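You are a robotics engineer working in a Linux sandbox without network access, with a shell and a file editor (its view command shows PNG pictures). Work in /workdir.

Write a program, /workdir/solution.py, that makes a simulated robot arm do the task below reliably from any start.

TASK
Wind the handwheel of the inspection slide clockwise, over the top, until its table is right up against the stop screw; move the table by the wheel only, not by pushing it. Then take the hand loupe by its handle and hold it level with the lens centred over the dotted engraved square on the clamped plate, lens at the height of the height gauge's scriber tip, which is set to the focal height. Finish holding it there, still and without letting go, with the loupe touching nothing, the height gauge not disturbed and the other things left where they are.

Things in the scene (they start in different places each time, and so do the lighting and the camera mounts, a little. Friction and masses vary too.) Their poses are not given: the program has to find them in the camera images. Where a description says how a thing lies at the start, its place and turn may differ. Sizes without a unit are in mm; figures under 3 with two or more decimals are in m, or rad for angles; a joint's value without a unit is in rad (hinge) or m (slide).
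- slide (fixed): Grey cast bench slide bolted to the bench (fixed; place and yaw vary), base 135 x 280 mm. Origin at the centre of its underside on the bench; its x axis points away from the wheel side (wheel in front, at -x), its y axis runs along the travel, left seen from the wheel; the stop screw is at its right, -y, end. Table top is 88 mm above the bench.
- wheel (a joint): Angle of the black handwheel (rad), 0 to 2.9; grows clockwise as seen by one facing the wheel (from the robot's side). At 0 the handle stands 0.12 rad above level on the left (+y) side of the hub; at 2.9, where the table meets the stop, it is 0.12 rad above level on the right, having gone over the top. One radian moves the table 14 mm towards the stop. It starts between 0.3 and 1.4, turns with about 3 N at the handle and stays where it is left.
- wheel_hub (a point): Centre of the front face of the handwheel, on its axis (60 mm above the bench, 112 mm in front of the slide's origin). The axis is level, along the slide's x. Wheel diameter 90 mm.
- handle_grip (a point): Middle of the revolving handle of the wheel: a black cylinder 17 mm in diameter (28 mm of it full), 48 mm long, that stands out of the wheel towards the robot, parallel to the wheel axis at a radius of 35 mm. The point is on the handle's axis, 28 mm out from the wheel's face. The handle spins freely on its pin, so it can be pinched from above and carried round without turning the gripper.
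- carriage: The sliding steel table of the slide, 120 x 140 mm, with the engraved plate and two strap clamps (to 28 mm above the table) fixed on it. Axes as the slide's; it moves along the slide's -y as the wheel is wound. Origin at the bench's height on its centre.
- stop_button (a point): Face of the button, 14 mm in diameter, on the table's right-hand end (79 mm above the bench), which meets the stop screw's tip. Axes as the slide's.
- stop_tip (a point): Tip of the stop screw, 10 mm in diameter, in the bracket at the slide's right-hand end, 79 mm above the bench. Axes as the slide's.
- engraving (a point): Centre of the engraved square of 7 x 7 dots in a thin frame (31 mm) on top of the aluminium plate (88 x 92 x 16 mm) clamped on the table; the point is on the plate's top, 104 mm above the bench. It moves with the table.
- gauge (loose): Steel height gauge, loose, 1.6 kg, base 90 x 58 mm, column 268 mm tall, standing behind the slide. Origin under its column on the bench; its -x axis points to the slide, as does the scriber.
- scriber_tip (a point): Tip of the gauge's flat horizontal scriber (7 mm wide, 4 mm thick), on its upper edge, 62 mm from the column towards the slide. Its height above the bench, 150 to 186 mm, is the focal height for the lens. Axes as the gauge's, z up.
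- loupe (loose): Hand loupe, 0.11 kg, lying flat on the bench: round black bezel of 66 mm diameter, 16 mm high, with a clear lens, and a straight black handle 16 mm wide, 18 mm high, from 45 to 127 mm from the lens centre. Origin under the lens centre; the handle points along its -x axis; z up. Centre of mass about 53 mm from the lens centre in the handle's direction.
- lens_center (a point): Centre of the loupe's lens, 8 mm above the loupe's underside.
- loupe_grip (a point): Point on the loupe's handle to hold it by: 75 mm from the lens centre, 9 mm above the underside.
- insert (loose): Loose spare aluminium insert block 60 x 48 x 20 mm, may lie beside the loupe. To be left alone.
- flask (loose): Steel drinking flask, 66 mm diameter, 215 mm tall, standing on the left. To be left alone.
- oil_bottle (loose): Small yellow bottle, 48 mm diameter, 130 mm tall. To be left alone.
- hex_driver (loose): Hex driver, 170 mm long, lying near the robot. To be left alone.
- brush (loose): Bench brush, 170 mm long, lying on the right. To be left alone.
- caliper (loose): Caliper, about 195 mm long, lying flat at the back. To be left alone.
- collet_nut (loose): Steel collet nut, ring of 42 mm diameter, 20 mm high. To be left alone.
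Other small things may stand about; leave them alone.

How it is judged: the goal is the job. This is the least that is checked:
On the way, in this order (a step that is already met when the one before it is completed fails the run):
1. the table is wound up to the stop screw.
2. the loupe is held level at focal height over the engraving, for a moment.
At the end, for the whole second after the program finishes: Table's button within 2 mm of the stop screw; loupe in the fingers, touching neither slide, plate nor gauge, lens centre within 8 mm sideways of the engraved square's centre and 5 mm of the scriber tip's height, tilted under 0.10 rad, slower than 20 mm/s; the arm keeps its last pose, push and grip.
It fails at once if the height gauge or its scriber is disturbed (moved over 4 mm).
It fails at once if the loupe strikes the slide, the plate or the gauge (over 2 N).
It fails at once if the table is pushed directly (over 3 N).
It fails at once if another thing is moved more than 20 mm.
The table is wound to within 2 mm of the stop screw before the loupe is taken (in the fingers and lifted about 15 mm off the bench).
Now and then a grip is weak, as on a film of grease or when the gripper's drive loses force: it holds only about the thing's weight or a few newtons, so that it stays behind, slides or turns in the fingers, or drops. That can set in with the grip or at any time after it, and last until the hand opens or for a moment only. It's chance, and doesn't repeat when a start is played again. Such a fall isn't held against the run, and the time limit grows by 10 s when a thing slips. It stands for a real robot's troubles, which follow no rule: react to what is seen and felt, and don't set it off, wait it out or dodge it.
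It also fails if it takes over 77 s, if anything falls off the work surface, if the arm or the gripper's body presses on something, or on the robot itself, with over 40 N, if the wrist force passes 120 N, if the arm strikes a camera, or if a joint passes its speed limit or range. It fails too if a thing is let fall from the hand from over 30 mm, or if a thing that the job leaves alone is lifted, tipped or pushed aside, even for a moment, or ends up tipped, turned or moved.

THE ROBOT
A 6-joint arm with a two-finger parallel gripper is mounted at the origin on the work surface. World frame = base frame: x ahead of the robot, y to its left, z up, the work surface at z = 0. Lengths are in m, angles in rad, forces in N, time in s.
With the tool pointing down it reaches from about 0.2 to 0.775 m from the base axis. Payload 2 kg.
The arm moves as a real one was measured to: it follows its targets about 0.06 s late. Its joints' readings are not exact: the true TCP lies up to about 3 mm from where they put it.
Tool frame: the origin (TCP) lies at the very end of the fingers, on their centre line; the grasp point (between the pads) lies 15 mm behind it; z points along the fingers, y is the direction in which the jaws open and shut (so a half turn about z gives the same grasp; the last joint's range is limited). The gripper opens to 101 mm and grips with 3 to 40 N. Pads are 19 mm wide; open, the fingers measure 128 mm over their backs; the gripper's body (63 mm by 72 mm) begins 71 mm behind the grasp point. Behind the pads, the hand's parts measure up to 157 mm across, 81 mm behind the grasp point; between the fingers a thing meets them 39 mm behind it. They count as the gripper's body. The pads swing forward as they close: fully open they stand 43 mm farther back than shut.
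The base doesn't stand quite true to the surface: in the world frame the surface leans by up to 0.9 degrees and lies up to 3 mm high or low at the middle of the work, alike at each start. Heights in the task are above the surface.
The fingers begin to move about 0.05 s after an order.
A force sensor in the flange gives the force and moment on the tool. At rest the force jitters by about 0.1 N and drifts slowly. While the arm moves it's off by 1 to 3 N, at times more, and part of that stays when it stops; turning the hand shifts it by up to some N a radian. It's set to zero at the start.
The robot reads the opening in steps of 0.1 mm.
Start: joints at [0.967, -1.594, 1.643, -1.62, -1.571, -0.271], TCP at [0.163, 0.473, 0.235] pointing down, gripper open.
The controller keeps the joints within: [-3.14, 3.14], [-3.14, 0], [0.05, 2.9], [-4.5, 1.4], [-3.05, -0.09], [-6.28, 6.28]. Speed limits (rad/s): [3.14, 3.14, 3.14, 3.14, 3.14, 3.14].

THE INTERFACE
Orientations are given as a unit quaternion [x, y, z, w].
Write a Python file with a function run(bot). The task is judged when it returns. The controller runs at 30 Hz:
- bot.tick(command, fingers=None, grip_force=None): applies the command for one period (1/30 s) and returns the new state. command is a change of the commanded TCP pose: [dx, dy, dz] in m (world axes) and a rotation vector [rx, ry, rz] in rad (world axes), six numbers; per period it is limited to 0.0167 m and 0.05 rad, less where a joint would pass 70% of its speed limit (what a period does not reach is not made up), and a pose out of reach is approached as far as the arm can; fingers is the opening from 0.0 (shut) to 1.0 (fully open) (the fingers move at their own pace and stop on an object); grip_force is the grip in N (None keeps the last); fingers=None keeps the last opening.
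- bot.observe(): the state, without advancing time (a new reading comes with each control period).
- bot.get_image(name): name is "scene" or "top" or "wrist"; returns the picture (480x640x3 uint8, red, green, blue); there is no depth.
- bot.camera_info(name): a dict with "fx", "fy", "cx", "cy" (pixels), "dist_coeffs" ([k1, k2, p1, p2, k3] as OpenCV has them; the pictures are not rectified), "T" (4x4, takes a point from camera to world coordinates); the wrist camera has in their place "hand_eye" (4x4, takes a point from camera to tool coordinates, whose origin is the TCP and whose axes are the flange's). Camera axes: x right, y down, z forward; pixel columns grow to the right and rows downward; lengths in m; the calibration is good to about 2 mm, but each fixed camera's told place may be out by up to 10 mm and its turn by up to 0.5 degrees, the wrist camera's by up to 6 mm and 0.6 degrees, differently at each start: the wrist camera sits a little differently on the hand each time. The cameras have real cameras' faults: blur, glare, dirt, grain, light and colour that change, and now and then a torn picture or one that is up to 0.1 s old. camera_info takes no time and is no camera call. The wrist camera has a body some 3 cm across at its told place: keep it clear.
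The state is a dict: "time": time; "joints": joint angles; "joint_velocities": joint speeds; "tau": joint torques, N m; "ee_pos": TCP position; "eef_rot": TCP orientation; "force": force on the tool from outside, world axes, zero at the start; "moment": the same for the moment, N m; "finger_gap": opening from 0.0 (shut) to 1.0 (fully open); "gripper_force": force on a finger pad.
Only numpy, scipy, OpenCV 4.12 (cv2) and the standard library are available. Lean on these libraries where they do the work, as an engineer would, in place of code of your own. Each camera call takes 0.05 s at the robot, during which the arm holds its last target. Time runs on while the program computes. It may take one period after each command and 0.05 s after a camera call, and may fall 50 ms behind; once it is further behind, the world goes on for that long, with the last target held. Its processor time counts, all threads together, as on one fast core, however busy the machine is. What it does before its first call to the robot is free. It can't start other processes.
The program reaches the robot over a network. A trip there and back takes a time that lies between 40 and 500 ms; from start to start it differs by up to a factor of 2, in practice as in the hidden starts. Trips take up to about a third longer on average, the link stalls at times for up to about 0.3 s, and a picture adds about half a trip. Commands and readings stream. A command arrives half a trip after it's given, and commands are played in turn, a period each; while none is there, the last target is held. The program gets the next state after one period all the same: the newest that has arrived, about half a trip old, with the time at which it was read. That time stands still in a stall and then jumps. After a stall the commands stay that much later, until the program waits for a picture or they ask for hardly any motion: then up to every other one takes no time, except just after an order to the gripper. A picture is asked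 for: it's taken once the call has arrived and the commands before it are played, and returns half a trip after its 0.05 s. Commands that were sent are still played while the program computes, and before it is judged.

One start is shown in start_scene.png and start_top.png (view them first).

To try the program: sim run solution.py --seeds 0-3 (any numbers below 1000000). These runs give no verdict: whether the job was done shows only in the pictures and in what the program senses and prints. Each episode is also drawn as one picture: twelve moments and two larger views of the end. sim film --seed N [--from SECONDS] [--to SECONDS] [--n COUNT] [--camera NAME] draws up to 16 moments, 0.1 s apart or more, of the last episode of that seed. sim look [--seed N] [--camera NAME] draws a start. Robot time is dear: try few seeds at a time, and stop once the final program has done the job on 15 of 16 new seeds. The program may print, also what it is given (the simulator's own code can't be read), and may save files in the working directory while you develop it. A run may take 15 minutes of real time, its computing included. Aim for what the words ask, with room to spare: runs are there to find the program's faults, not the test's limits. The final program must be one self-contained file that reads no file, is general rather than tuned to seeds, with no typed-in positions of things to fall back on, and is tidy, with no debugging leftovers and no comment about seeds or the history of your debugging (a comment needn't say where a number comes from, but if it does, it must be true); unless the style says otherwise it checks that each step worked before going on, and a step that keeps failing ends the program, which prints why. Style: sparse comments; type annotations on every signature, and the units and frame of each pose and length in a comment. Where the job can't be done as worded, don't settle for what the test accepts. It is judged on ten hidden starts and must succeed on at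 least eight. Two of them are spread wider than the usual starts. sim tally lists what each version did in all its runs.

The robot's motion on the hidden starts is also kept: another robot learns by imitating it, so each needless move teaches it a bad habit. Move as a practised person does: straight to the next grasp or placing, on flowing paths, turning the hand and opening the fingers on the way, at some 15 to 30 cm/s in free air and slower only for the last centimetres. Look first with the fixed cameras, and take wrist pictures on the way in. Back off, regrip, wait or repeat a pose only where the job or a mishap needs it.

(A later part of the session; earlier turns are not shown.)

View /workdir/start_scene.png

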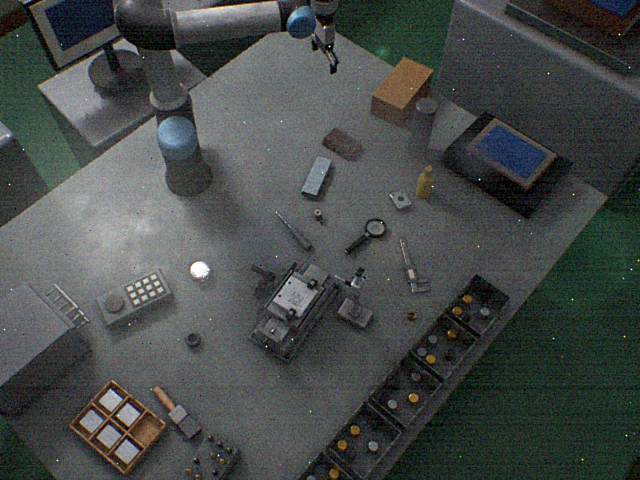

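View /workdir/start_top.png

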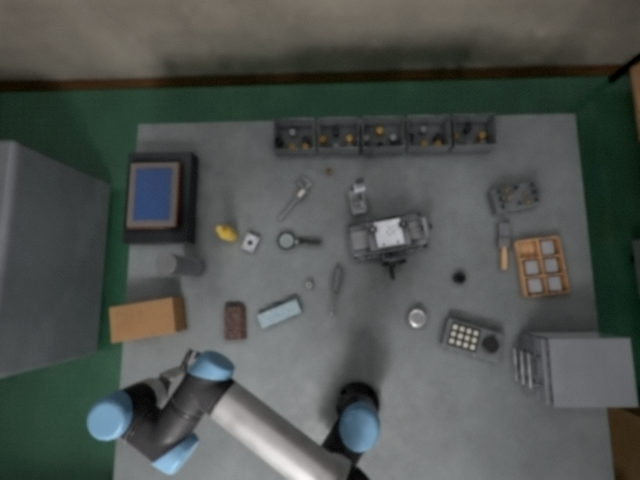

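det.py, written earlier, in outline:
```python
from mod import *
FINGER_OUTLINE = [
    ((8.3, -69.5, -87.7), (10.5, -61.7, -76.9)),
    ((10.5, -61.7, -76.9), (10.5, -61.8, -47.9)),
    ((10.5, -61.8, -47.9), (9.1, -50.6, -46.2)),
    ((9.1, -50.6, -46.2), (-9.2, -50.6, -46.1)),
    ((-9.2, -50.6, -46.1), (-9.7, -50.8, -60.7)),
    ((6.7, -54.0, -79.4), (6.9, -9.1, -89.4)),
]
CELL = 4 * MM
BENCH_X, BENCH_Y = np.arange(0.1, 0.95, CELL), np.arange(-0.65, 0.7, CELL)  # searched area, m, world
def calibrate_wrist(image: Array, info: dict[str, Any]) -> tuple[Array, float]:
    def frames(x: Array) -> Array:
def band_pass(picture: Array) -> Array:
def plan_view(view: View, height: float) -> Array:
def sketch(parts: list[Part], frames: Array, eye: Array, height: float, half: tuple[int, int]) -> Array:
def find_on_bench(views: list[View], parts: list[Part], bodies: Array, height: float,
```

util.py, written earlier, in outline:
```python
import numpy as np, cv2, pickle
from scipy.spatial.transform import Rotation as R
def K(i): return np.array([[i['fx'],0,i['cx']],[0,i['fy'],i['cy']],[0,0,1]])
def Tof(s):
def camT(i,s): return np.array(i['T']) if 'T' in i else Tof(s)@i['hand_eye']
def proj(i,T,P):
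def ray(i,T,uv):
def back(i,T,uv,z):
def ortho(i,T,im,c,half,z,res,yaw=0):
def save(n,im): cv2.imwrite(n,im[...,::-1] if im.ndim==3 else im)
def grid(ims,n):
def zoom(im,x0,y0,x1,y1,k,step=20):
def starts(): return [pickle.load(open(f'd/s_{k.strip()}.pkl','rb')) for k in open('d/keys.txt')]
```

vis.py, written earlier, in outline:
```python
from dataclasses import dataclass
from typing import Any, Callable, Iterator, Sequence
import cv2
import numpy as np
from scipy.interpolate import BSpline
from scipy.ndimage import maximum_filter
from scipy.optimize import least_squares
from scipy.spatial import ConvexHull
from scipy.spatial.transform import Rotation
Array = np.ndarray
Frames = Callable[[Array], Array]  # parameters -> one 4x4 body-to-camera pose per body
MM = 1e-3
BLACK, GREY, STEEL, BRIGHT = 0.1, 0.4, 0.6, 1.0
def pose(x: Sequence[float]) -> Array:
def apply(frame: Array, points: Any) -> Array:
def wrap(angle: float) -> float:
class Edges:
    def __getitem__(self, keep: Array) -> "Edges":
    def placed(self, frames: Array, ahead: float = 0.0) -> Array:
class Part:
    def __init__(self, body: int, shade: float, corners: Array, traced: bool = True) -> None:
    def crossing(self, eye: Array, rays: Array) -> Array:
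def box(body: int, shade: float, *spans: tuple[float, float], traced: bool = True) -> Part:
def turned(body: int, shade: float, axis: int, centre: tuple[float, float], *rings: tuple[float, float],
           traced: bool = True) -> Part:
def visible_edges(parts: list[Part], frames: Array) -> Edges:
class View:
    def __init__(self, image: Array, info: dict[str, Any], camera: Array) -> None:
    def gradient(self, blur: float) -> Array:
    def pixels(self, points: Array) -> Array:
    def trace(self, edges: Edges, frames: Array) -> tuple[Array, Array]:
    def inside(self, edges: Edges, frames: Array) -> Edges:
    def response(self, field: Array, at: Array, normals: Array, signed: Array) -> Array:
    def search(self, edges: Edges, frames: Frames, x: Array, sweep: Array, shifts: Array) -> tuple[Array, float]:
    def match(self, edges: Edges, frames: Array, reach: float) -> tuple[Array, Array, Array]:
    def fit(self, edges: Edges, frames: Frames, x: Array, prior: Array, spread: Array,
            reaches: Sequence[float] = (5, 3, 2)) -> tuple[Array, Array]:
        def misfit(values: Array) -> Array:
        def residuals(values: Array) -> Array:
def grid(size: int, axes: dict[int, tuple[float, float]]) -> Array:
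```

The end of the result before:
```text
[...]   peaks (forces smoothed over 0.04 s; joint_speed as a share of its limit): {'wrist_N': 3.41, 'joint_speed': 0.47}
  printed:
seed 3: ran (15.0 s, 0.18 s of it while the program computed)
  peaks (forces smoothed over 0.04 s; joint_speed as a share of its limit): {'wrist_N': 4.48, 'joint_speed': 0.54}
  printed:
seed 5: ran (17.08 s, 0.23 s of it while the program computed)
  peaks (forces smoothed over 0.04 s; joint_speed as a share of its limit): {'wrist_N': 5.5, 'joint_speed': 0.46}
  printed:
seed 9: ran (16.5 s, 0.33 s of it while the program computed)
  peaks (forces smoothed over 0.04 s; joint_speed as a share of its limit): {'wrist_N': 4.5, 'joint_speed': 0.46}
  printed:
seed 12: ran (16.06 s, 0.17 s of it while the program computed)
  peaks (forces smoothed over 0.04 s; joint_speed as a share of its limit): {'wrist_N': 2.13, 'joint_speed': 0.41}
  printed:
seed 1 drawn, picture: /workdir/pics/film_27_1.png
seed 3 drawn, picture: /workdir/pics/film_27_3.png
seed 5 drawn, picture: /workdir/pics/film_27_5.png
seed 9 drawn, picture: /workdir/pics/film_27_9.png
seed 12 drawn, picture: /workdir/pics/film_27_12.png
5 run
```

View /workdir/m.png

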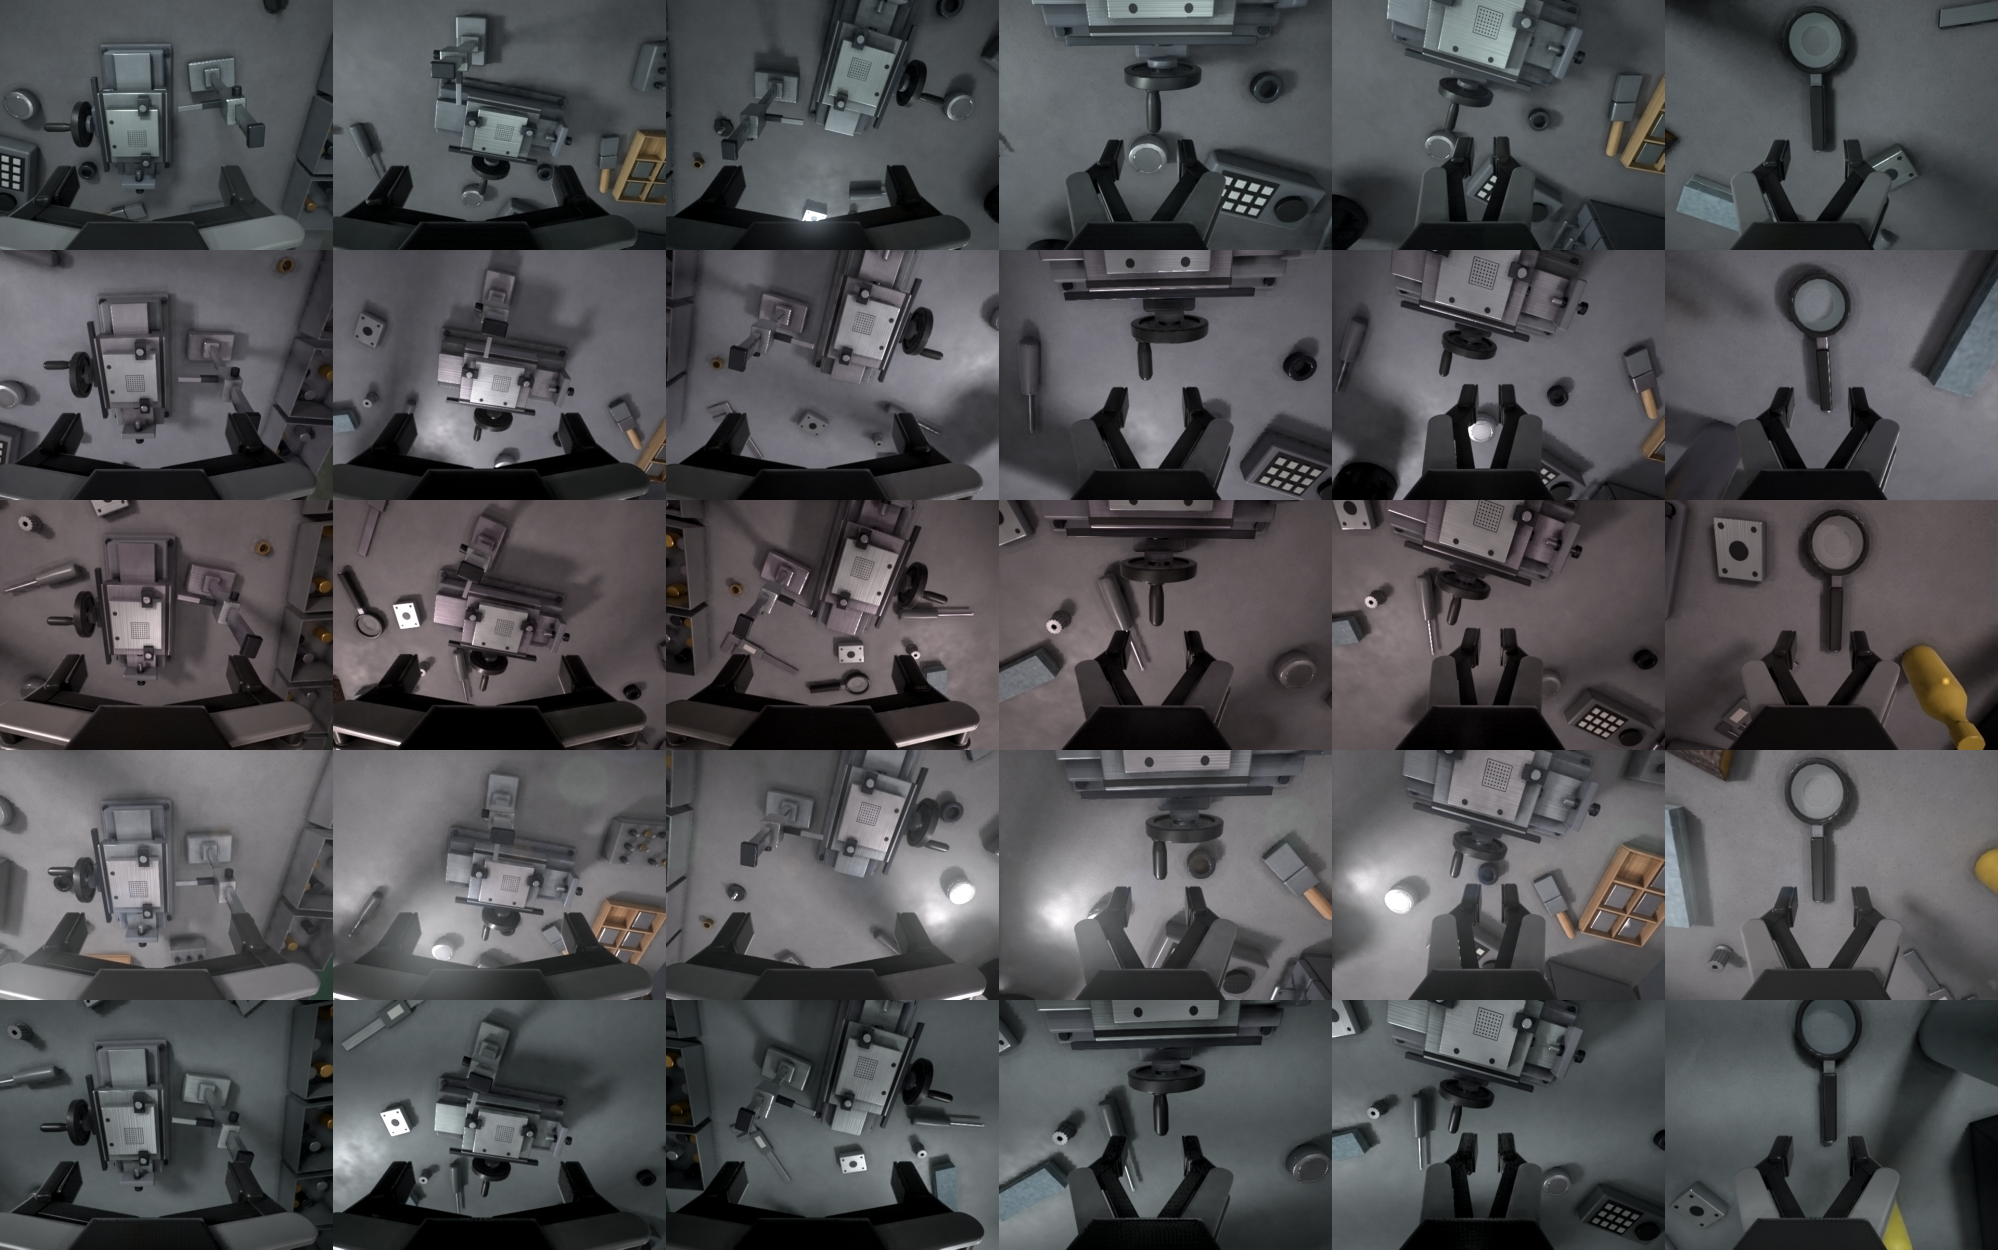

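```bash
cd /workdir; cat > scn.py <<'E'
from det import *

STOP_ANGLE, HANDLE_LEAD = 2.9, 0.12  # rad
FEED = 14 * MM  # table travel per rad
TABLE_AT_STOP = -24 * MM  # slide frame, y
HUB = np.array([-112, 0, 60]) * MM  # slide frame
CRANK_RADIUS, HANDLE_OUT = 35 * MM, 28 * MM
OPENING = 101 * MM

# The scene is one vector: table pose (world), wheel angle, gauge x, y, yaw (slide frame),
# scriber height (above the bench), loupe pose (world). Poses are as `pose` takes them; m and rad.
TABLE_POSE, ANGLE, GAUGE_PLACE, FOCUS, LOUPE_POSE, SIZE = slice(0, 6), 6, slice(7, 10), 10, slice(11, 17), 17


def handle_point(angle: float) -> Array:
    """The handle's grip point (m, slide frame) at a wheel angle (rad)."""
    return HUB + (-HANDLE_OUT, CRANK_RADIUS * np.cos(angle + HANDLE_LEAD), CRANK_RADIUS * np.sin(angle + HANDLE_LEAD))


def shifted(frame: Array, offset: Any) -> Array:
    out = frame.copy()
    out[:3, 3] = apply(frame, offset)
    return out


def body_poses(x: Array, tool: Array = np.eye(4)) -> Array:
    """World poses (4x4, m) of all bodies for a scene vector."""
    table = pose(x[TABLE_POSE])
    base = shifted(table, (0, -TABLE_AT_STOP - FEED * (STOP_ANGLE - x[ANGLE]), 0))
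    gauge = base @ pose(np.insert(x[GAUGE_PLACE], 2, 0))
    return np.array([base, table, shifted(base, handle_point(x[ANGLE])), gauge,
                     shifted(gauge, (0, 0, x[FOCUS])), pose(x[LOUPE_POSE]), tool])


def hand_parts(gap: float) -> list[Part]:
    """Generous boxes around the hand (mm, tool frame), for what it hides; gap from 0 to 1."""
    inner, tip = gap * OPENING / MM / 2, 3 - 46 * gap**3
    fingers = [box(HAND, GREY, (-12, 12), (s * (inner - 1), s * (inner + 16)), (tip - 40, tip), traced=False)
               for s in (-1, 1)]
    return [*fingers, box(HAND, GREY, (-20, 13), (-inner - 32, inner + 32), (-170, tip - 30), traced=False)]


class Shot:
    """A wrist picture, to which the scene vector is fitted piece by piece."""

    def __init__(self, image: Array, info: dict[str, Any], tool: Array, hand_eye: Array, gap: float) -> None:
        self.view, self.tool, self.hand = View(image, info, tool @ hand_eye), tool, hand_parts(gap)

    def frames(self, x: Array) -> Array:
        return self.view.to_camera @ body_poses(x, self.tool)

    def edges(self, x: Array, parts: list[Part], *bodies: int) -> Edges:
        frames = self.frames(x)
        edges = self.view.inside(visible_edges(parts + self.hand, frames), frames)
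        return edges[np.isin(edges.body, bodies)] if bodies else edges

    def search(self, x: Array, edges: Edges, sweep: dict[int, tuple[float, float]],
               shifts: dict[int, tuple[float, float]]) -> Array:
        if len(edges.points) < 8:
            return x
        return self.view.search(edges, self.frames, x, grid(SIZE, sweep), grid(SIZE, shifts))[0]

    def fit(self, x: Array, edges: Edges, prior: Array, spread: dict[int, float],
            reaches: Sequence[float] = (4, 2)) -> tuple[Array, Array]:
        if len(edges.points) < 8:
            return x, np.zeros(HAND + 1)
        spreads = np.zeros(SIZE)
        spreads[list(spread)] = list(spread.values())
        return self.view.fit(edges, self.frames, x, prior, spreads, reaches)

    def slide(self, x: Array, doubt: float, others: Sequence[Part] = ()) -> tuple[Array, Array]:
        """Refits the slide's pose and wheel angle, given how far off (m) the table may be."""
        parts, prior = [*SLIDE_PARTS, *others], x
        x = self.search(x, self.edges(x, parts, TABLE), {3: (4 * doubt, 0.025)},
                        {0: (doubt, 1.5 * MM), 1: (doubt, 1.5 * MM)})
        x = self.search(x, self.edges(x, parts, BASE, CRANK), {ANGLE: (1.5, 0.04)}, {0: (MM, MM)})
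        spread = {0: doubt, 1: doubt, 2: 3 * MM, 3: 0.1, 4: 0.01, 5: 0.01, ANGLE: 1.0}
        return self.fit(x, self.edges(x, parts, BASE, TABLE, CRANK), prior, spread, (5, 3, 2))

    def gauge(self, x: Array) -> tuple[Array, Array]:
        """Finds the gauge behind the slide and the height of its scriber."""
        parts = SLIDE_PARTS + GAUGE_PARTS
        x = x.copy()
        x[GAUGE_PLACE], x[FOCUS] = (0.155, 0.06, 0), 0.168
        edges = self.edges(x, parts, GAUGE, SLIDER)
        x = self.search(x, edges, {9: (0.42, 0.07), FOCUS: (0.018, 0.009)}, {7: (0.04, 2 * MM), 8: (0.08, 2 * MM)})
        x = self.search(x, self.edges(x, parts, GAUGE, SLIDER), {9: (0.06, 0.03)},
                        {7: (5 * MM, MM), 8: (5 * MM, MM), FOCUS: (0.012, 1.5 * MM)})
        return self.fit(x, self.edges(x, parts, GAUGE, SLIDER), x, {7: 0.01, 8: 0.01, 9: 0.1, FOCUS: 0.02})

    def loupe(self, x: Array) -> tuple[Array, Array]:
        """Refits the loupe lying on the bench."""
        prior = x
        x = self.search(x, self.edges(x, LOUPE_PARTS), {14: (0.24, 0.04)}, {11: (0.03, 1.5 * MM), 12: (0.03, 1.5 * MM)})
        return self.fit(x, self.edges(x, LOUPE_PARTS), prior, {11: 0.03, 12: 0.03, 13: 3 * MM, 14: 0.2}, (6, 3, 2))
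E
cat >> util.py <<'E'
def overlay(shot,x,parts,im,k=2):
    z=cv2.resize(stretch(im),None,fx=k,fy=k,interpolation=cv2.INTER_CUBIC)
    E=shot.edges(x,parts);at,n=shot.view.trace(E,shot.frames(x))
    for p,s in zip(at,E.signed): cv2.circle(z,tuple((((p+.5)*k-.5)*16).astype(int)),12,(255,0,0) if s else (0,255,0),-1,cv2.LINE_AA,4)
    return z
E
cat > t_fit.py <<'E'
from util import *
import scn,time
from scn import Shot,SLIDE_PARTS,GAUGE_PARTS,LOUPE_PARTS
out=[];ALL=[]
for k in (1,3,5,9,12):
    D=pickle.load(open(f'd/m_{KEYS[k]}.pkl','rb'));I=D['info']['wrist']
    he,q=scn.calibrate_wrist(D['im'][2][1],I)
    x=np.zeros(17);x[:2]=D['s'][:2];x[3]=D['s'][2];x[6]=.85;x[11:13]=scn.apply(scn.pose([*D['l'][:2],0,D['l'][2]]),(.047,0,0))[:2];x[14]=D['l'][2]
    print('seed',k,q)
    for j,(n,im,s) in enumerate(D['im'][3:]):
        t=time.time();sh=Shot(im,I,Tof(s),he,s['finger_gap'])
        if j<5:
            x,q=sh.slide(x,.024 if j==0 else .009,GAUGE_PARTS if j else ());t1=time.time()
            if j==0: x,q2=sh.gauge(x);q=q+q2
            elif j<3: x,q2=sh.fit(x,sh.edges(x,SLIDE_PARTS+GAUGE_PARTS,3,4),x,{7:.01,8:.01,9:.1,10:.02},(6,4,2));q=q+q2
            print(j,(x[:11]*1e3).round(1),q[:5].round(2),round(t1-t,2),round(time.time()-t1,2))
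        else:
            x,q=sh.loupe(x);print(j,(x[11:]*1e3).round(1),q[5].round(2),round(time.time()-t,2))
        ALL.append((k,j,x.copy(),he))
        if j==0: out.append(overlay(sh,x,SLIDE_PARTS+GAUGE_PARTS,im)[100:800,100:1150])
        if j==3 and k==1: out.append(overlay(sh,x,SLIDE_PARTS,im)[0:700,100:1150])
pickle.dump(ALL,open('d/fits.pkl','wb'))
save('m.png',grid(out,2))
E
OPENCV_FOR_THREADS_NUM=1 python3 t_fit.py
```

View /workdir/m.png

```text
seed 1 0.7833333333333333
0 [ 542.3 -235.8    1.2    6.2   -6.5   -2.6 1160.3  143.6   85.   122.   178.9] [0.6  0.76 0.78 0.36 0.47] 0.24 1.48
1 [ 538.4 -234.7    0.4    4.4    9.     1.  1151.1  142.9   83.7  110.4  175.5] [0.48 0.77 0.5  0.42 0.66] 0.21 0.07
2 [ 540.3 -232.2   -1.1    8.6    4.4    1.6 1161.5  144.5   84.1  114.2  174.4] [0.51 0.69 0.94 0.47 0.74] 0.21 0.07
3 [ 540.6 -236.2   -0.1    4.3    2.1   -2.7 1148.9  144.5   84.1  114.2  174.4] [0.44 0.54 0.63 0.   0.  ] 0.21 0.0
4 [ 540.5 -235.6   -0.8    6.8   -3.    -1.8 1151.   144.5   84.1  114.2  174.4] [0.48 0.53 0.95 0.   0.  ] 0.22 0.0
5 [563.  365.2  -0.9 881.6   0.    0. ] 0.47 0.14
seed 3 0.9583333333333334
0 [ 584.9 -104.5    0.7  101.6   -3.4    5.8  424.   148.7   37.9  -47.9  166.5] [0.44 0.83 1.   0.3  0.52] 0.23 1.44
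1 [ 582.5 -102.1   -1.3  102.     4.     2.9  464.2  147.6   36.6  -44.1  164.8] [0.5  0.8  1.   0.6  0.53] 0.2 0.05
2 [586.4 -99.9  -0.8 101.3  -2.6   7.4 424.3 148.9  38.1 -41.8 165.9] [0.62 0.67 1.   0.35 0.68] 0.21 0.08
3 [ 585.4 -103.8    0.9   99.5   -1.4    7.8  446.3  148.9   38.1  -41.8  165.9] [0.55 0.67 0.97 0.   0.  ] 0.19 0.0
4 [ 584.8 -103.1   -0.1  100.8    0.7    4.4  439.7  148.9   38.1  -41.8  165.9] [0.55 0.77 0.97 0.   0.  ] 0.18 0.0
5 [ 469.1  374.6   -1.8 5456.4    0.     0. ] 0.6 0.11
seed 5 0.8833333333333333
0 [ 597.8   -6.2    0.5  -88.4   -4.3    4.2 1377.2  137.3   56.8 -180.9  152.3] [0.4  0.67 0.59 0.24 0.53] 0.26 1.38
1 [ 595.3   -4.5   -1.4  -88.9    6.4    3.2 1419.6  135.4   55.7 -188.2  141.3] [0.43 0.8  0.   0.48 0.55] 0.2 0.07
2 [ 597.8   -2.5   -1.   -89.     2.7    5.6 1407.9  137.1   58.  -189.6  146. ] [0.47 0.77 0.97 0.55 0.52] 0.2 0.07
3 [ 597.3   -5.9   -0.4  -88.     6.1    3.  1416.8  137.1   58.  -189.6  146. ] [0.46 0.57 0.71 0.   0.  ] 0.19 0.0
4 [ 597.2   -5.3   -1.3  -87.3    3.     3.4 1406.5  137.1   58.  -189.6  146. ] [0.53 0.81 1.   0.   0.  ] 0.18 0.0
5 [ 524.1  296.    -3.7 3476.5    0.     0. ] 0.71 0.11
seed 9 0.9166666666666666
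0 [ 584.2 -300.2    1.6  105.8   -6.8    5.9  475.6  143.7   40.4   32.3  153.3] [0.49 0.82 0.78 0.29 0.43] 0.24 1.3
1 [ 582.4 -300.4   -0.4  104.5    4.8    3.2  452.   140.6   43.7   29.6  144.1] [0.38 0.83 1.   0.41 0.37] 0.14 0.06
2 [ 584.2 -300.4    1.4  103.2   -3.1    0.9  459.5  140.7   43.4   42.4  139.2] [0.59 0.69 1.   0.31 0.26] 0.14 0.04
3 [ 584.2 -302.5    2.9  102.1   -8.5   -2.7  484.9  140.7   43.4   42.4  139.2] [0.54 0.53 1.   0.   0.  ] 0.13 0.0
4 [ 584.7 -301.7    2.   105.6  -11.4   -4.6  480.2  140.7   43.4   42.4  139.2] [0.45 0.66 1.   0.   0.  ] 0.13 0.0
5 [ 433.4  443.8   -0.7 2180.5    0.     0. ] 0.33 0.09
seed 12 0.8666666666666667
0 [ 589.5  -14.6   -0.4 -132.8    0.1    4.5 1232.7  141.7   44.9 -149.5  181. ] [0.5  0.83 0.78 0.34 0.5 ] 0.2 1.06
1 [ 587.5  -11.9   -1.3 -132.7   13.6    6.4 1246.9  141.2   44.9 -159.1  170.5] [0.46 0.84 0.5  0.5  0.45] 0.19 0.06
2 [ 591.8  -11.7    0.2 -132.1    0.     4.5 1237.5  141.4   45.6 -191.5  178.4] [0.6  0.73 1.   0.36 0.57] 0.15 0.05
3 [ 590.4  -14.5    0.  -134.2   -0.5    5.8 1243.6  141.4   45.6 -191.5  178.4] [0.53 0.51 0.81 0.   0.  ] 0.14 0.0
4 [ 590.4  -13.6   -0.2 -132.2   -3.1    3.9 1236.   141.4   45.6 -191.5  178.4] [0.51 0.63 0.94 0.   0.  ] 0.17 0.0
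5 [ 411.8  475.6   -1.3 2804.9    0.     0. ] 0.5 0.08
```

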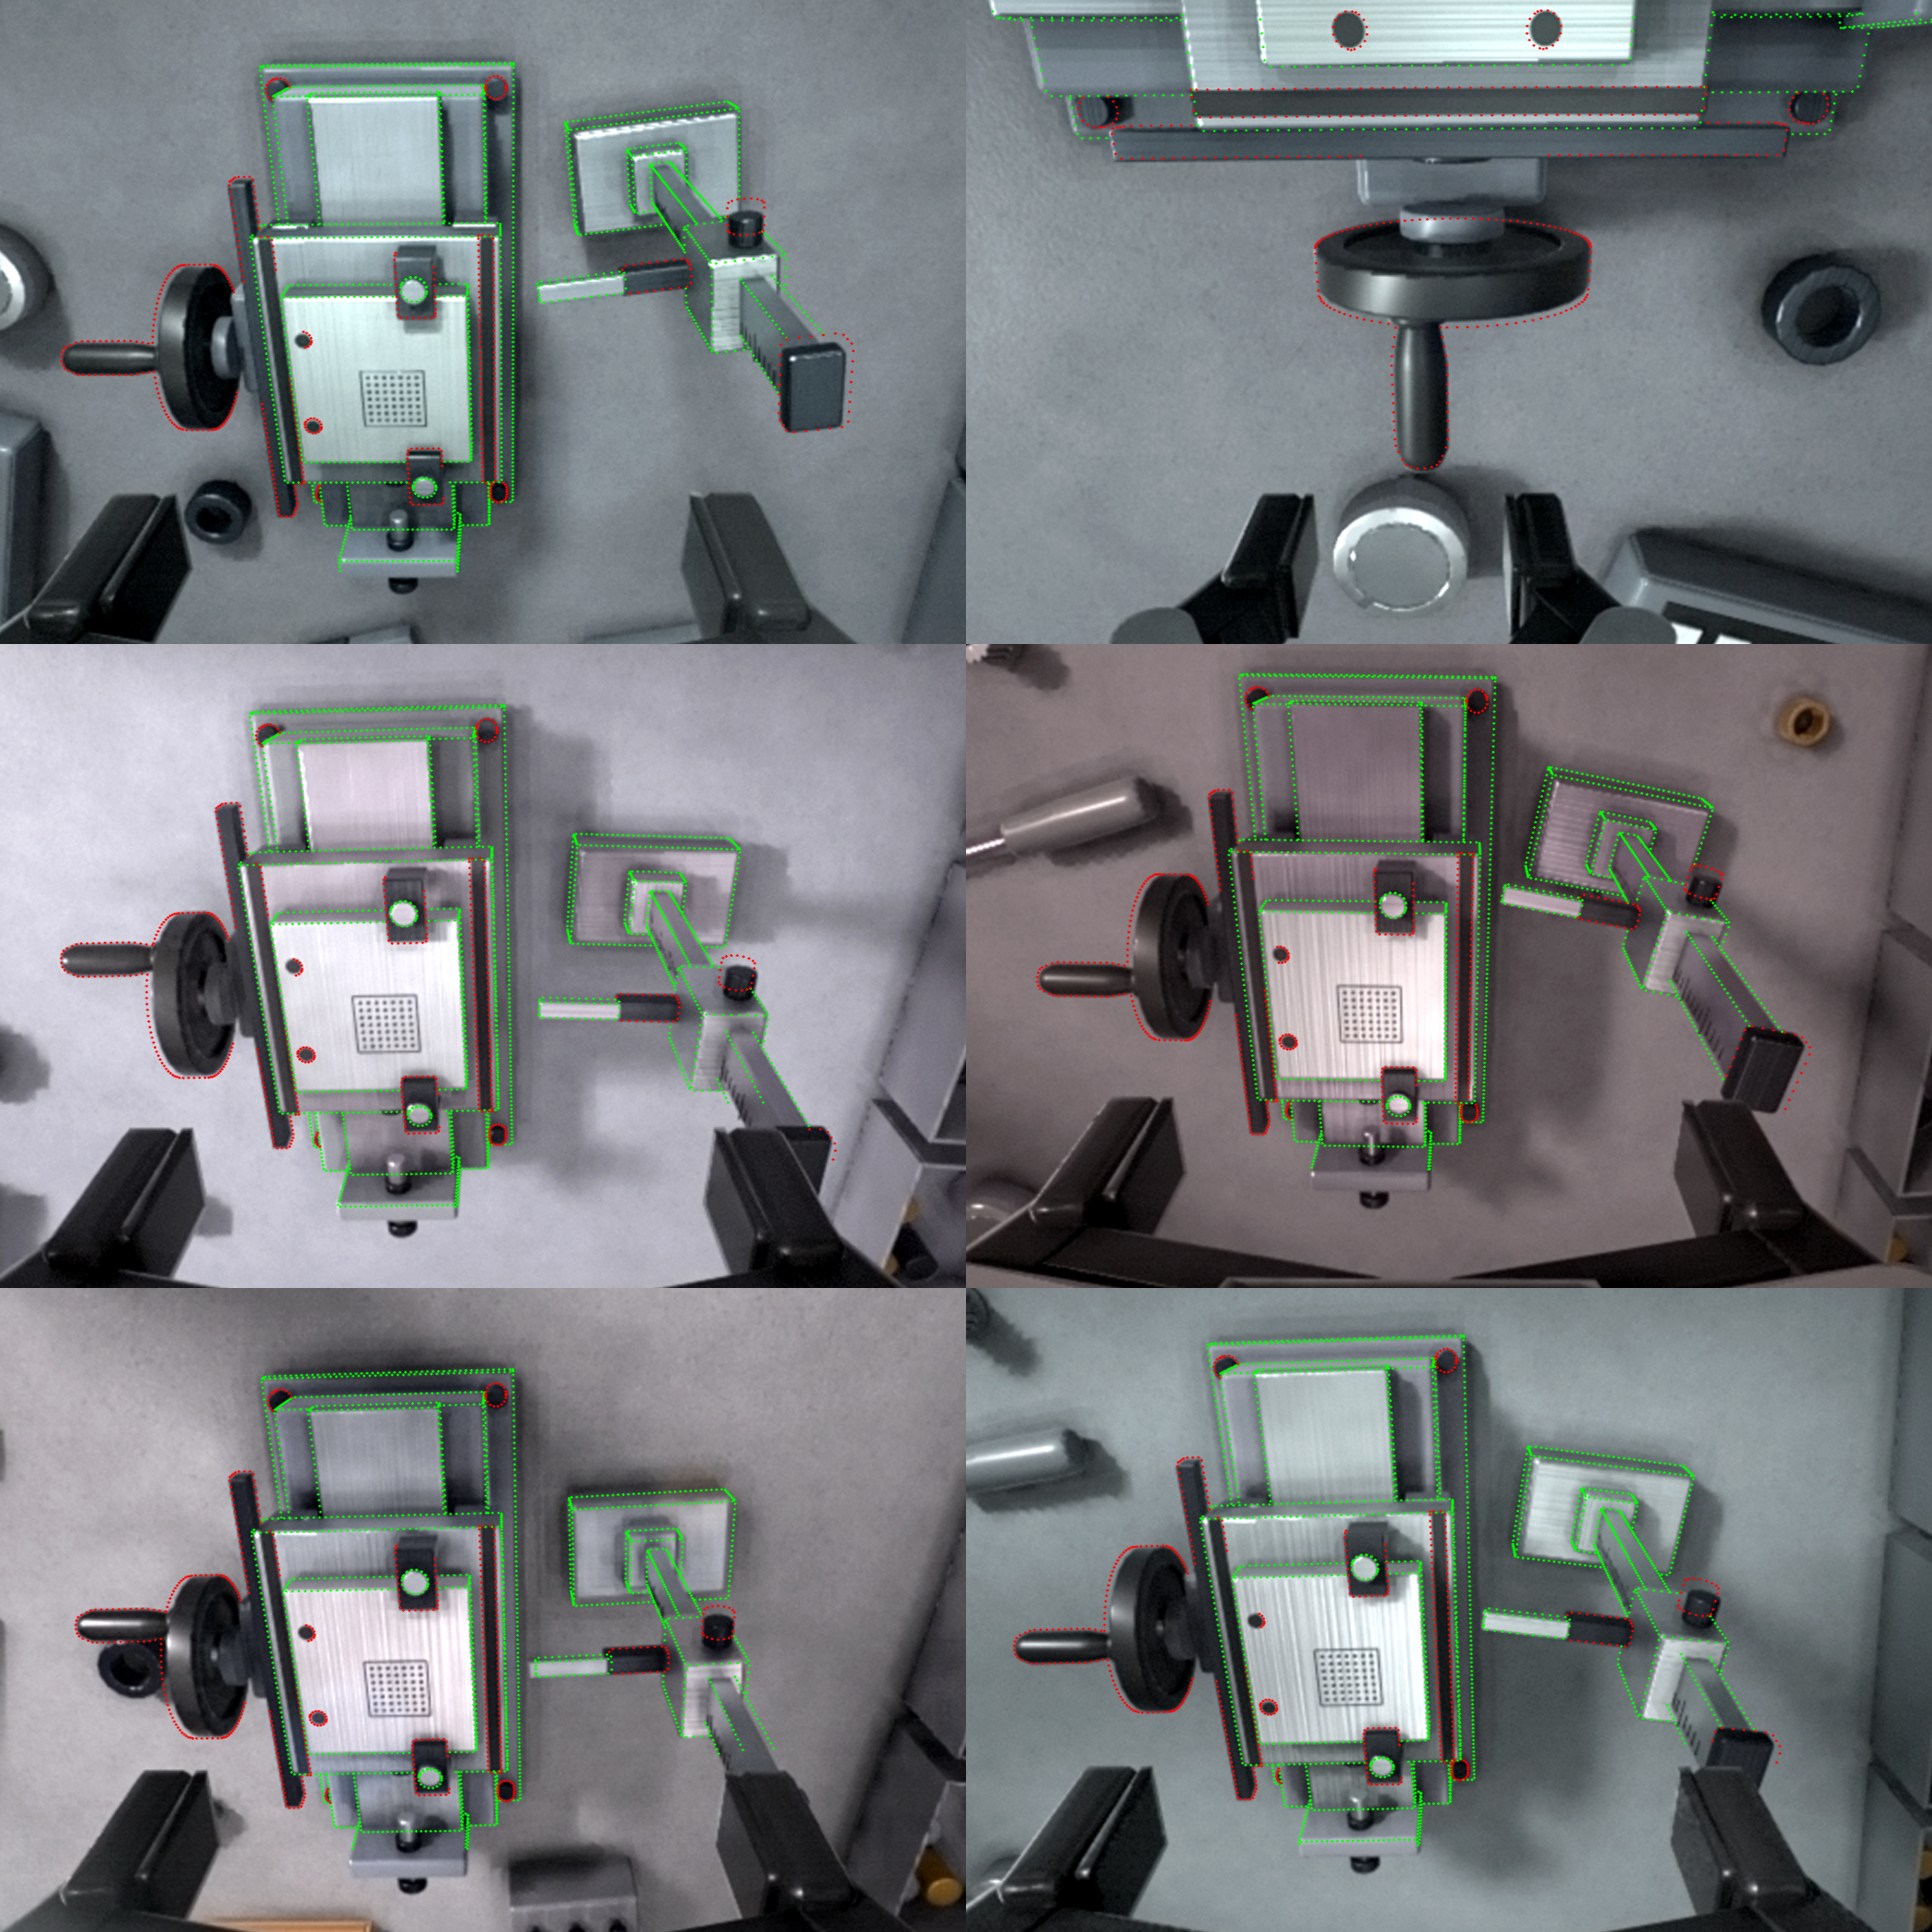

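```bash
cd /workdir; cat > cal.py <<'E'
from util import *
import scn,copy,scipy.sparse as sp,scipy.sparse.linalg as spl
from scn import *
from util import grid as G
from vis import Part
parts=SLIDE_PARTS+GAUGE_PARTS;NP=len(parts)
B0=np.array([[p.corners.min(0),p.corners.max(0)] for p in parts])*1e3
U=[(p.corners*1e3-b[0])/(b[1]-b[0]) for p,b in zip(parts,B0)]
Bs=np.full(B0.shape,2.5)
for i,p in enumerate(parts): print(i,p.body,B0[i].T.ravel())
Bs[0,:,:2]=.3;Bs[0,0,2]=.1;Bs[5,:,1:]=.2;Bs[11,:,1:]=.15;Bs[12,:,:2]=.3;Bs[12,1,2]=.1;Bs[16]=.15
Bs[[13,14,17,18],:,2]=.1
g=len(SLIDE_PARTS);Bs[g,:,1]=.3;Bs[g,0,2]=.2;Bs[g+6,1,2]=.02;Bs[g+6,:,1]=.3;Bs[g+2,:,0]=.7
B=B0.copy()
B[5,:,0]=(-110,-98);B[g+7,:,1]=(16,26);B[g+3,:,0]=(-9,6);B[g+3,:,2]=(261,268)
ALL=pickle.load(open('d/fits.pkl','rb'));seeds=[];views=[]
for k in (1,3,5,9,12):
    D=pickle.load(open(f'd/m_{KEYS[k]}.pkl','rb'));I=D['info']['wrist']
    x,he=[(a[2],a[3]) for a in ALL if a[0]==k and a[1]==0][0];seeds.append([x[:11].copy(),he])
    views+=[(len(seeds)-1,im,s) for n,im,s in D['im'][3:8]]
D=pickle.load(open('d/ex1.pkl','rb'));he,_=calibrate_wrist(D['im'][2][1],I)
seeds.append([np.array([.537,-.2225,0,-.184,0,0,1.339,.147,.094,.09,.170]),he]);views+=[(5,im,s) for n,im,s in D['im'][4:]]
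NS,NV=len(seeds),len(views)
shots=[Shot(im,dict(I),Tof(s),seeds[k][1],s['finger_gap']) for k,im,s in views]
XS=np.array([np.r_[s[0],np.zeros(6)] for s in seeds]);XV=np.zeros((NV,6));F=np.zeros(2)
def frames(v,xs,xv): return np.linalg.inv(shots[v].tool@pose(xv)@pose(xs[11:])@seeds[views[v][0]][1])@body_poses(np.r_[xs[:11],np.zeros(6)],shots[v].tool)
for v in range(NV):
    xs=XS[views[v][0]];fr=lambda z:frames(v,xs,z);E=shots[v].view.inside(visible_edges(parts+shots[v].hand,fr(XV[v])),fr(XV[v]));E=E[E.body<=2]
    z,_=shots[v].view.search(E,fr,XV[v],XV[v][None],scn.grid(6,{0:(.009,.001),1:(.009,.001)}))
    XV[v],_=shots[v].view.fit(E,fr,z,0*z,np.r_[[.003]*3,[.005]*3])
for it,reach in enumerate((5,5,4,4,3,3,3,2,2,2)):
    cur=[Part(p.body,p.shade,b[0]+u*(b[1]-b[0]),len(p.samples)>0) for p,b,u in zip(parts,B,U)]
    N=NP*6+NS*17+NV*6+2;H=np.zeros((N,N));gr=np.zeros(N);st=np.zeros((NP,2))
    for v,sh in enumerate(shots):
        k=views[v][0];sh.view.info.update(fx=I['fx']*(1+F[0]),fy=I['fy']*(1+F[1]))
        f0=frames(v,XS[k],XV[v]);E=sh.view.inside(visible_edges(cur+sh.hand,f0),f0)
        fd,n,w=sh.view.match(E,f0,reach);res=lambda E,f:((sh.view.pixels(E.placed(f))-fd)*n).sum(1)
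        r=res(E,f0);J=np.zeros((len(r),N));u=(E.points*1e3-B[E.part,0])/(B[E.part,1]-B[E.part,0])
        st[:,0]+=np.bincount(E.part,(abs(r)<1)&(w>.25),NP);st[:,1]+=np.bincount(E.part,minlength=NP)
        for a in range(3):
            E2=E[np.arange(len(r))];E2.points[:,a]+=1e-5;d=(res(E2,f0)-r)*100
            J[np.arange(len(r)),E.part*6+a]=d*(1-u[:,a]);J[np.arange(len(r)),E.part*6+3+a]=d*u[:,a]
        for a in range(17): J[:,NP*6+k*17+a]=(res(E,frames(v,XS[k]+1e-6*np.eye(17)[a],XV[v]))-r)*1e6
        for a in range(6): J[:,NP*6+NS*17+v*6+a]=(res(E,frames(v,XS[k],XV[v]+1e-6*np.eye(6)[a]))-r)*1e6
        J[:,-2:]=(fd-[319.5,239.5])*n
        W=w**2/(1+(r/(.25*reach))**2)**2*.7
        H+=J.T@(J*W[:,None]);gr+=J.T@(W*r)
    sg=np.r_[Bs.ravel(),np.tile([1,1,1,1,1,1,1,1,1,1,1,.001,.001,.001,.004,.004,.004],NS),np.tile([.0003]*3+[.0007]*3,NV),.005,.005]
    cu=np.r_[(B-B0).ravel(),(XS*np.r_[np.zeros(11),np.ones(6)]).ravel(),XV.ravel(),F]
    d=-np.linalg.solve(H+np.diag(sg**-2.),gr+cu/sg**2)
    B+=d[:NP*6].reshape(B.shape);XS+=d[NP*6:NP*6+NS*17].reshape(XS.shape);XV+=d[NP*6+NS*17:-2].reshape(XV.shape);F+=d[-2:]
    print(it,st.sum(0),F)
for i,p in enumerate(parts): print(i,p.body,B[i].T.ravel().round(1),(st[i,0]/max(st[i,1],1)).round(2))
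print((XS*1e3).round(1));print(XV.std(0)*1e3)
pickle.dump((XS,XV,B),open('d/cal.pkl','wb'))
out=[]
for v,sh in enumerate(shots):
    f=frames(v,XS[views[v][0]],XV[v]);T=np.linalg.inv(f[1])
    if v in (0,4,5,9,10,14,15,19,20,24,33,32): out.append(ortho(sh.view.info,T,stretch(views[v][1]),(.0065,-.008),.02,.104,.0001)[:400,:400].copy());cv2.rectangle(out[-1],(45,45),(355,355),(255,0,0))
save('m2.png',G(out,4))
E
OPENCV_FOR_THREADS_NUM=1 python3 cal.py
```

View /workdir/m2.png

```text
0 0 [ -67.5   67.5 -140.   140.     0.    10. ]
1 0 [ -52.   52. -130.  130.   10.   48.]
2 0 [ -31.   31. -120.  132.   52.   65.]
3 0 [ -34.    34.  -132.  -120.5   48.    93. ]
4 0 [-85. -62. -27.  27.  12.  70.]
5 0 [-112.  -97.  -45.   45.   15.  105.]
6 0 [  -9.    9. -153. -143.   70.   88.]
7 0 [ -63.5  -52.5 -134.5 -123.5   10.    18. ]
8 0 [-63.5 -52.5 123.5 134.5  10.   18. ]
9 0 [  52.5   63.5 -134.5 -123.5   10.    18. ]
10 0 [ 52.5  63.5 123.5 134.5  10.   18. ]
11 2 [-20.   26.   -8.5   8.5  -8.5   8.5]
12 1 [-60.  60. -70.  70.  66.  88.]
13 1 [-56.5 -49.5 -70.5  70.5  88.   88.3]
14 1 [ 49.5  56.5 -70.5  70.5  88.   88.3]
15 1 [-67.5 -59.5 -96.   96.   73.   84. ]
16 1 [-44.  44. -46.  46.  88. 104.]
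17 1 [-40.3 -31.7 -28.3 -19.7 104.  104.2]
18 1 [-40.3 -31.7  19.7  28.3 104.  104.2]
19 1 [ 12.  29. -68. -38. 104. 111.]
20 1 [ 12.  29.  38.  68. 104. 111.]
21 1 [ 12.  29. -68. -61.  88. 104.]
22 1 [ 12.  29.  61.  68.  88. 104.]
23 1 [ 14.5  26.5 -60.  -48.  115.5 116. ]
24 1 [ 14.5  26.5  48.   60.  115.5 116. ]
25 3 [-44.  46. -29.  29.   0.  24.]
26 3 [-14.  14. -15.  15.  24.  42.]
27 3 [ -5.   5. -10.  10.  42. 262.]
28 3 [ -8.   8. -12.  12. 262. 270.]
29 4 [-14.  10. -16.  16. -10.  32.]
30 4 [-38. -14.  -4.   4.  -8.   0.]
31 4 [-70.  -38.   -3.5   3.5  -4.    0. ]
32 4 [-4.  8. 20. 29.  8. 20.]
0 [25128. 47894.] [-0.0058 -0.0054]
1 [30099. 48030.] [-0.007 -0.007]
2 [32172. 47740.] [-0.0076 -0.0077]
3 [32510. 47593.] [-0.0077 -0.008 ]
4 [33802. 47682.] [-0.0078 -0.0081]
5 [33915. 47751.] [-0.0078 -0.0081]
6 [34065. 47772.] [-0.0078 -0.008 ]
7 [34467. 47809.] [-0.0078 -0.0081]
8 [34308. 47775.] [-0.0077 -0.008 ]
9 [34188. 47792.] [-0.0077 -0.0079]
0 0 [ -67.6   67.3 -140.   140.1    0.     9.7] 0.48
1 0 [ -52.    51.4 -130.3  130.3   11.8   48.9] 0.5
2 0 [ -30.9   30.8 -120.   131.2   61.9   63.2] 0.89
3 0 [ -34.1   33.4 -132.  -119.3   48.    92.1] 0.58
4 0 [-85. -62. -27.  27.  12.  70.] 0.0
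5 0 [-109.5  -97.2  -44.7   44.5   15.   104.9] 0.85
6 0 [  -8.4    9.  -150.  -143.    70.5   88.2] 0.91
7 0 [ -64.1  -51.9 -135.  -123.2   11.3   18.4] 0.91
8 0 [-63.9 -52.1 122.8 134.7  11.5  17.8] 0.87
9 0 [  52.8   64.5 -134.8 -123.1   11.5   18.3] 0.9
10 0 [ 52.4  64.1 122.3 134.6  10.3  17.4] 0.78
11 2 [-20.2  24.3  -8.3   8.2  -8.5   8.5] 0.93
12 1 [-59.5  59.7 -69.5  69.7  66.5  88. ] 0.7
13 1 [-56.4 -49.6 -70.8  70.6  88.   88.3] 0.95
14 1 [ 50.2  56.7 -70.8  70.6  88.   88.3] 0.98
15 1 [-68.  -60.1 -95.5  95.3  73.8  85.3] 0.89
16 1 [-43.9  43.9 -45.9  45.9  88.  103.9] 0.79
17 1 [-39.8 -32.2 -28.1 -20.5 104.  104.2] 1.0
18 1 [-39.8 -32.2  20.3  27.7 104.  104.2] 1.0
19 1 [ 11.5  29.1 -67.7 -38.  104.8 110.6] 0.79
20 1 [ 11.6  28.9  37.8  67.4 104.4 110.6] 0.87
21 1 [ 12.  29. -68. -61.  88. 104.] 0.0
22 1 [ 12.  29.  61.  68.  88. 104.] 0.0
23 1 [ 14.5  26.  -59.1 -47.5 115.5 115.5] 1.0
24 1 [ 14.3  26.   47.4  58.9 115.4 115.4] 0.99
25 3 [-42.3  44.6 -28.8  29.    0.   23.8] 0.46
26 3 [-14.4  13.  -15.2  14.7  23.7  40.2] 0.53
27 3 [ -3.9   4.  -10.1   9.6  42.1 262. ] 0.58
28 3 [ -7.4   7.3 -11.5  11.1 260.9 267.5] 0.7
29 4 [-13.5   9.6 -16.3  15.9 -11.7  31.1] 0.52
30 4 [-38.4 -13.8  -4.4   4.   -8.8  -0.6] 0.82
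31 4 [-70.3 -38.1  -3.5   3.4  -0.5  -0. ] 0.85
32 4 [-3.5  7.7 17.2 26.3 11.7 23.7] 0.8
[[ 542.5 -234.7    3.9   11.3   -7.7   -0.2 1166.2  143.8   83.5  123.5  174.8   -0.    -0.1    0.    -5.1    1.5    1.2]
 [ 586.7 -103.     2.7  108.6   -6.5    2.4  452.4  149.    37.2  -38.8  167.5    0.2    0.3    0.    -7.7    1.5   -3.7]
 [ 598.9   -4.9    2.1  -81.8   -5.7    4.8 1399.7  137.3   55.9 -177.6  152.1   -0.2   -0.     0.    -5.5    2.9   -0.7]
 [ 584.7 -300.8    3.8  110.6   -7.6    0.   481.2  142.9   40.2   37.8  153.1    0.1   -0.1    0.    -5.8   -4.7   -0.1]
 [ 591.8  -13.7    2.2 -124.1   -5.8    5.4 1242.6  141.6   45.4 -150.8  182.6   -0.2    0.3    0.    -7.7    1.8   -2.2]
 [ 538.  -222.3    2.3 -187.5   -7.     0.7 1331.3  147.9   95.5   96.9  169.     0.7    0.9    0.9   -9.8   -2.3   -4.1]]
[0.2053 0.2153 0.1109 0.1145 0.1807 0.184 ]
```

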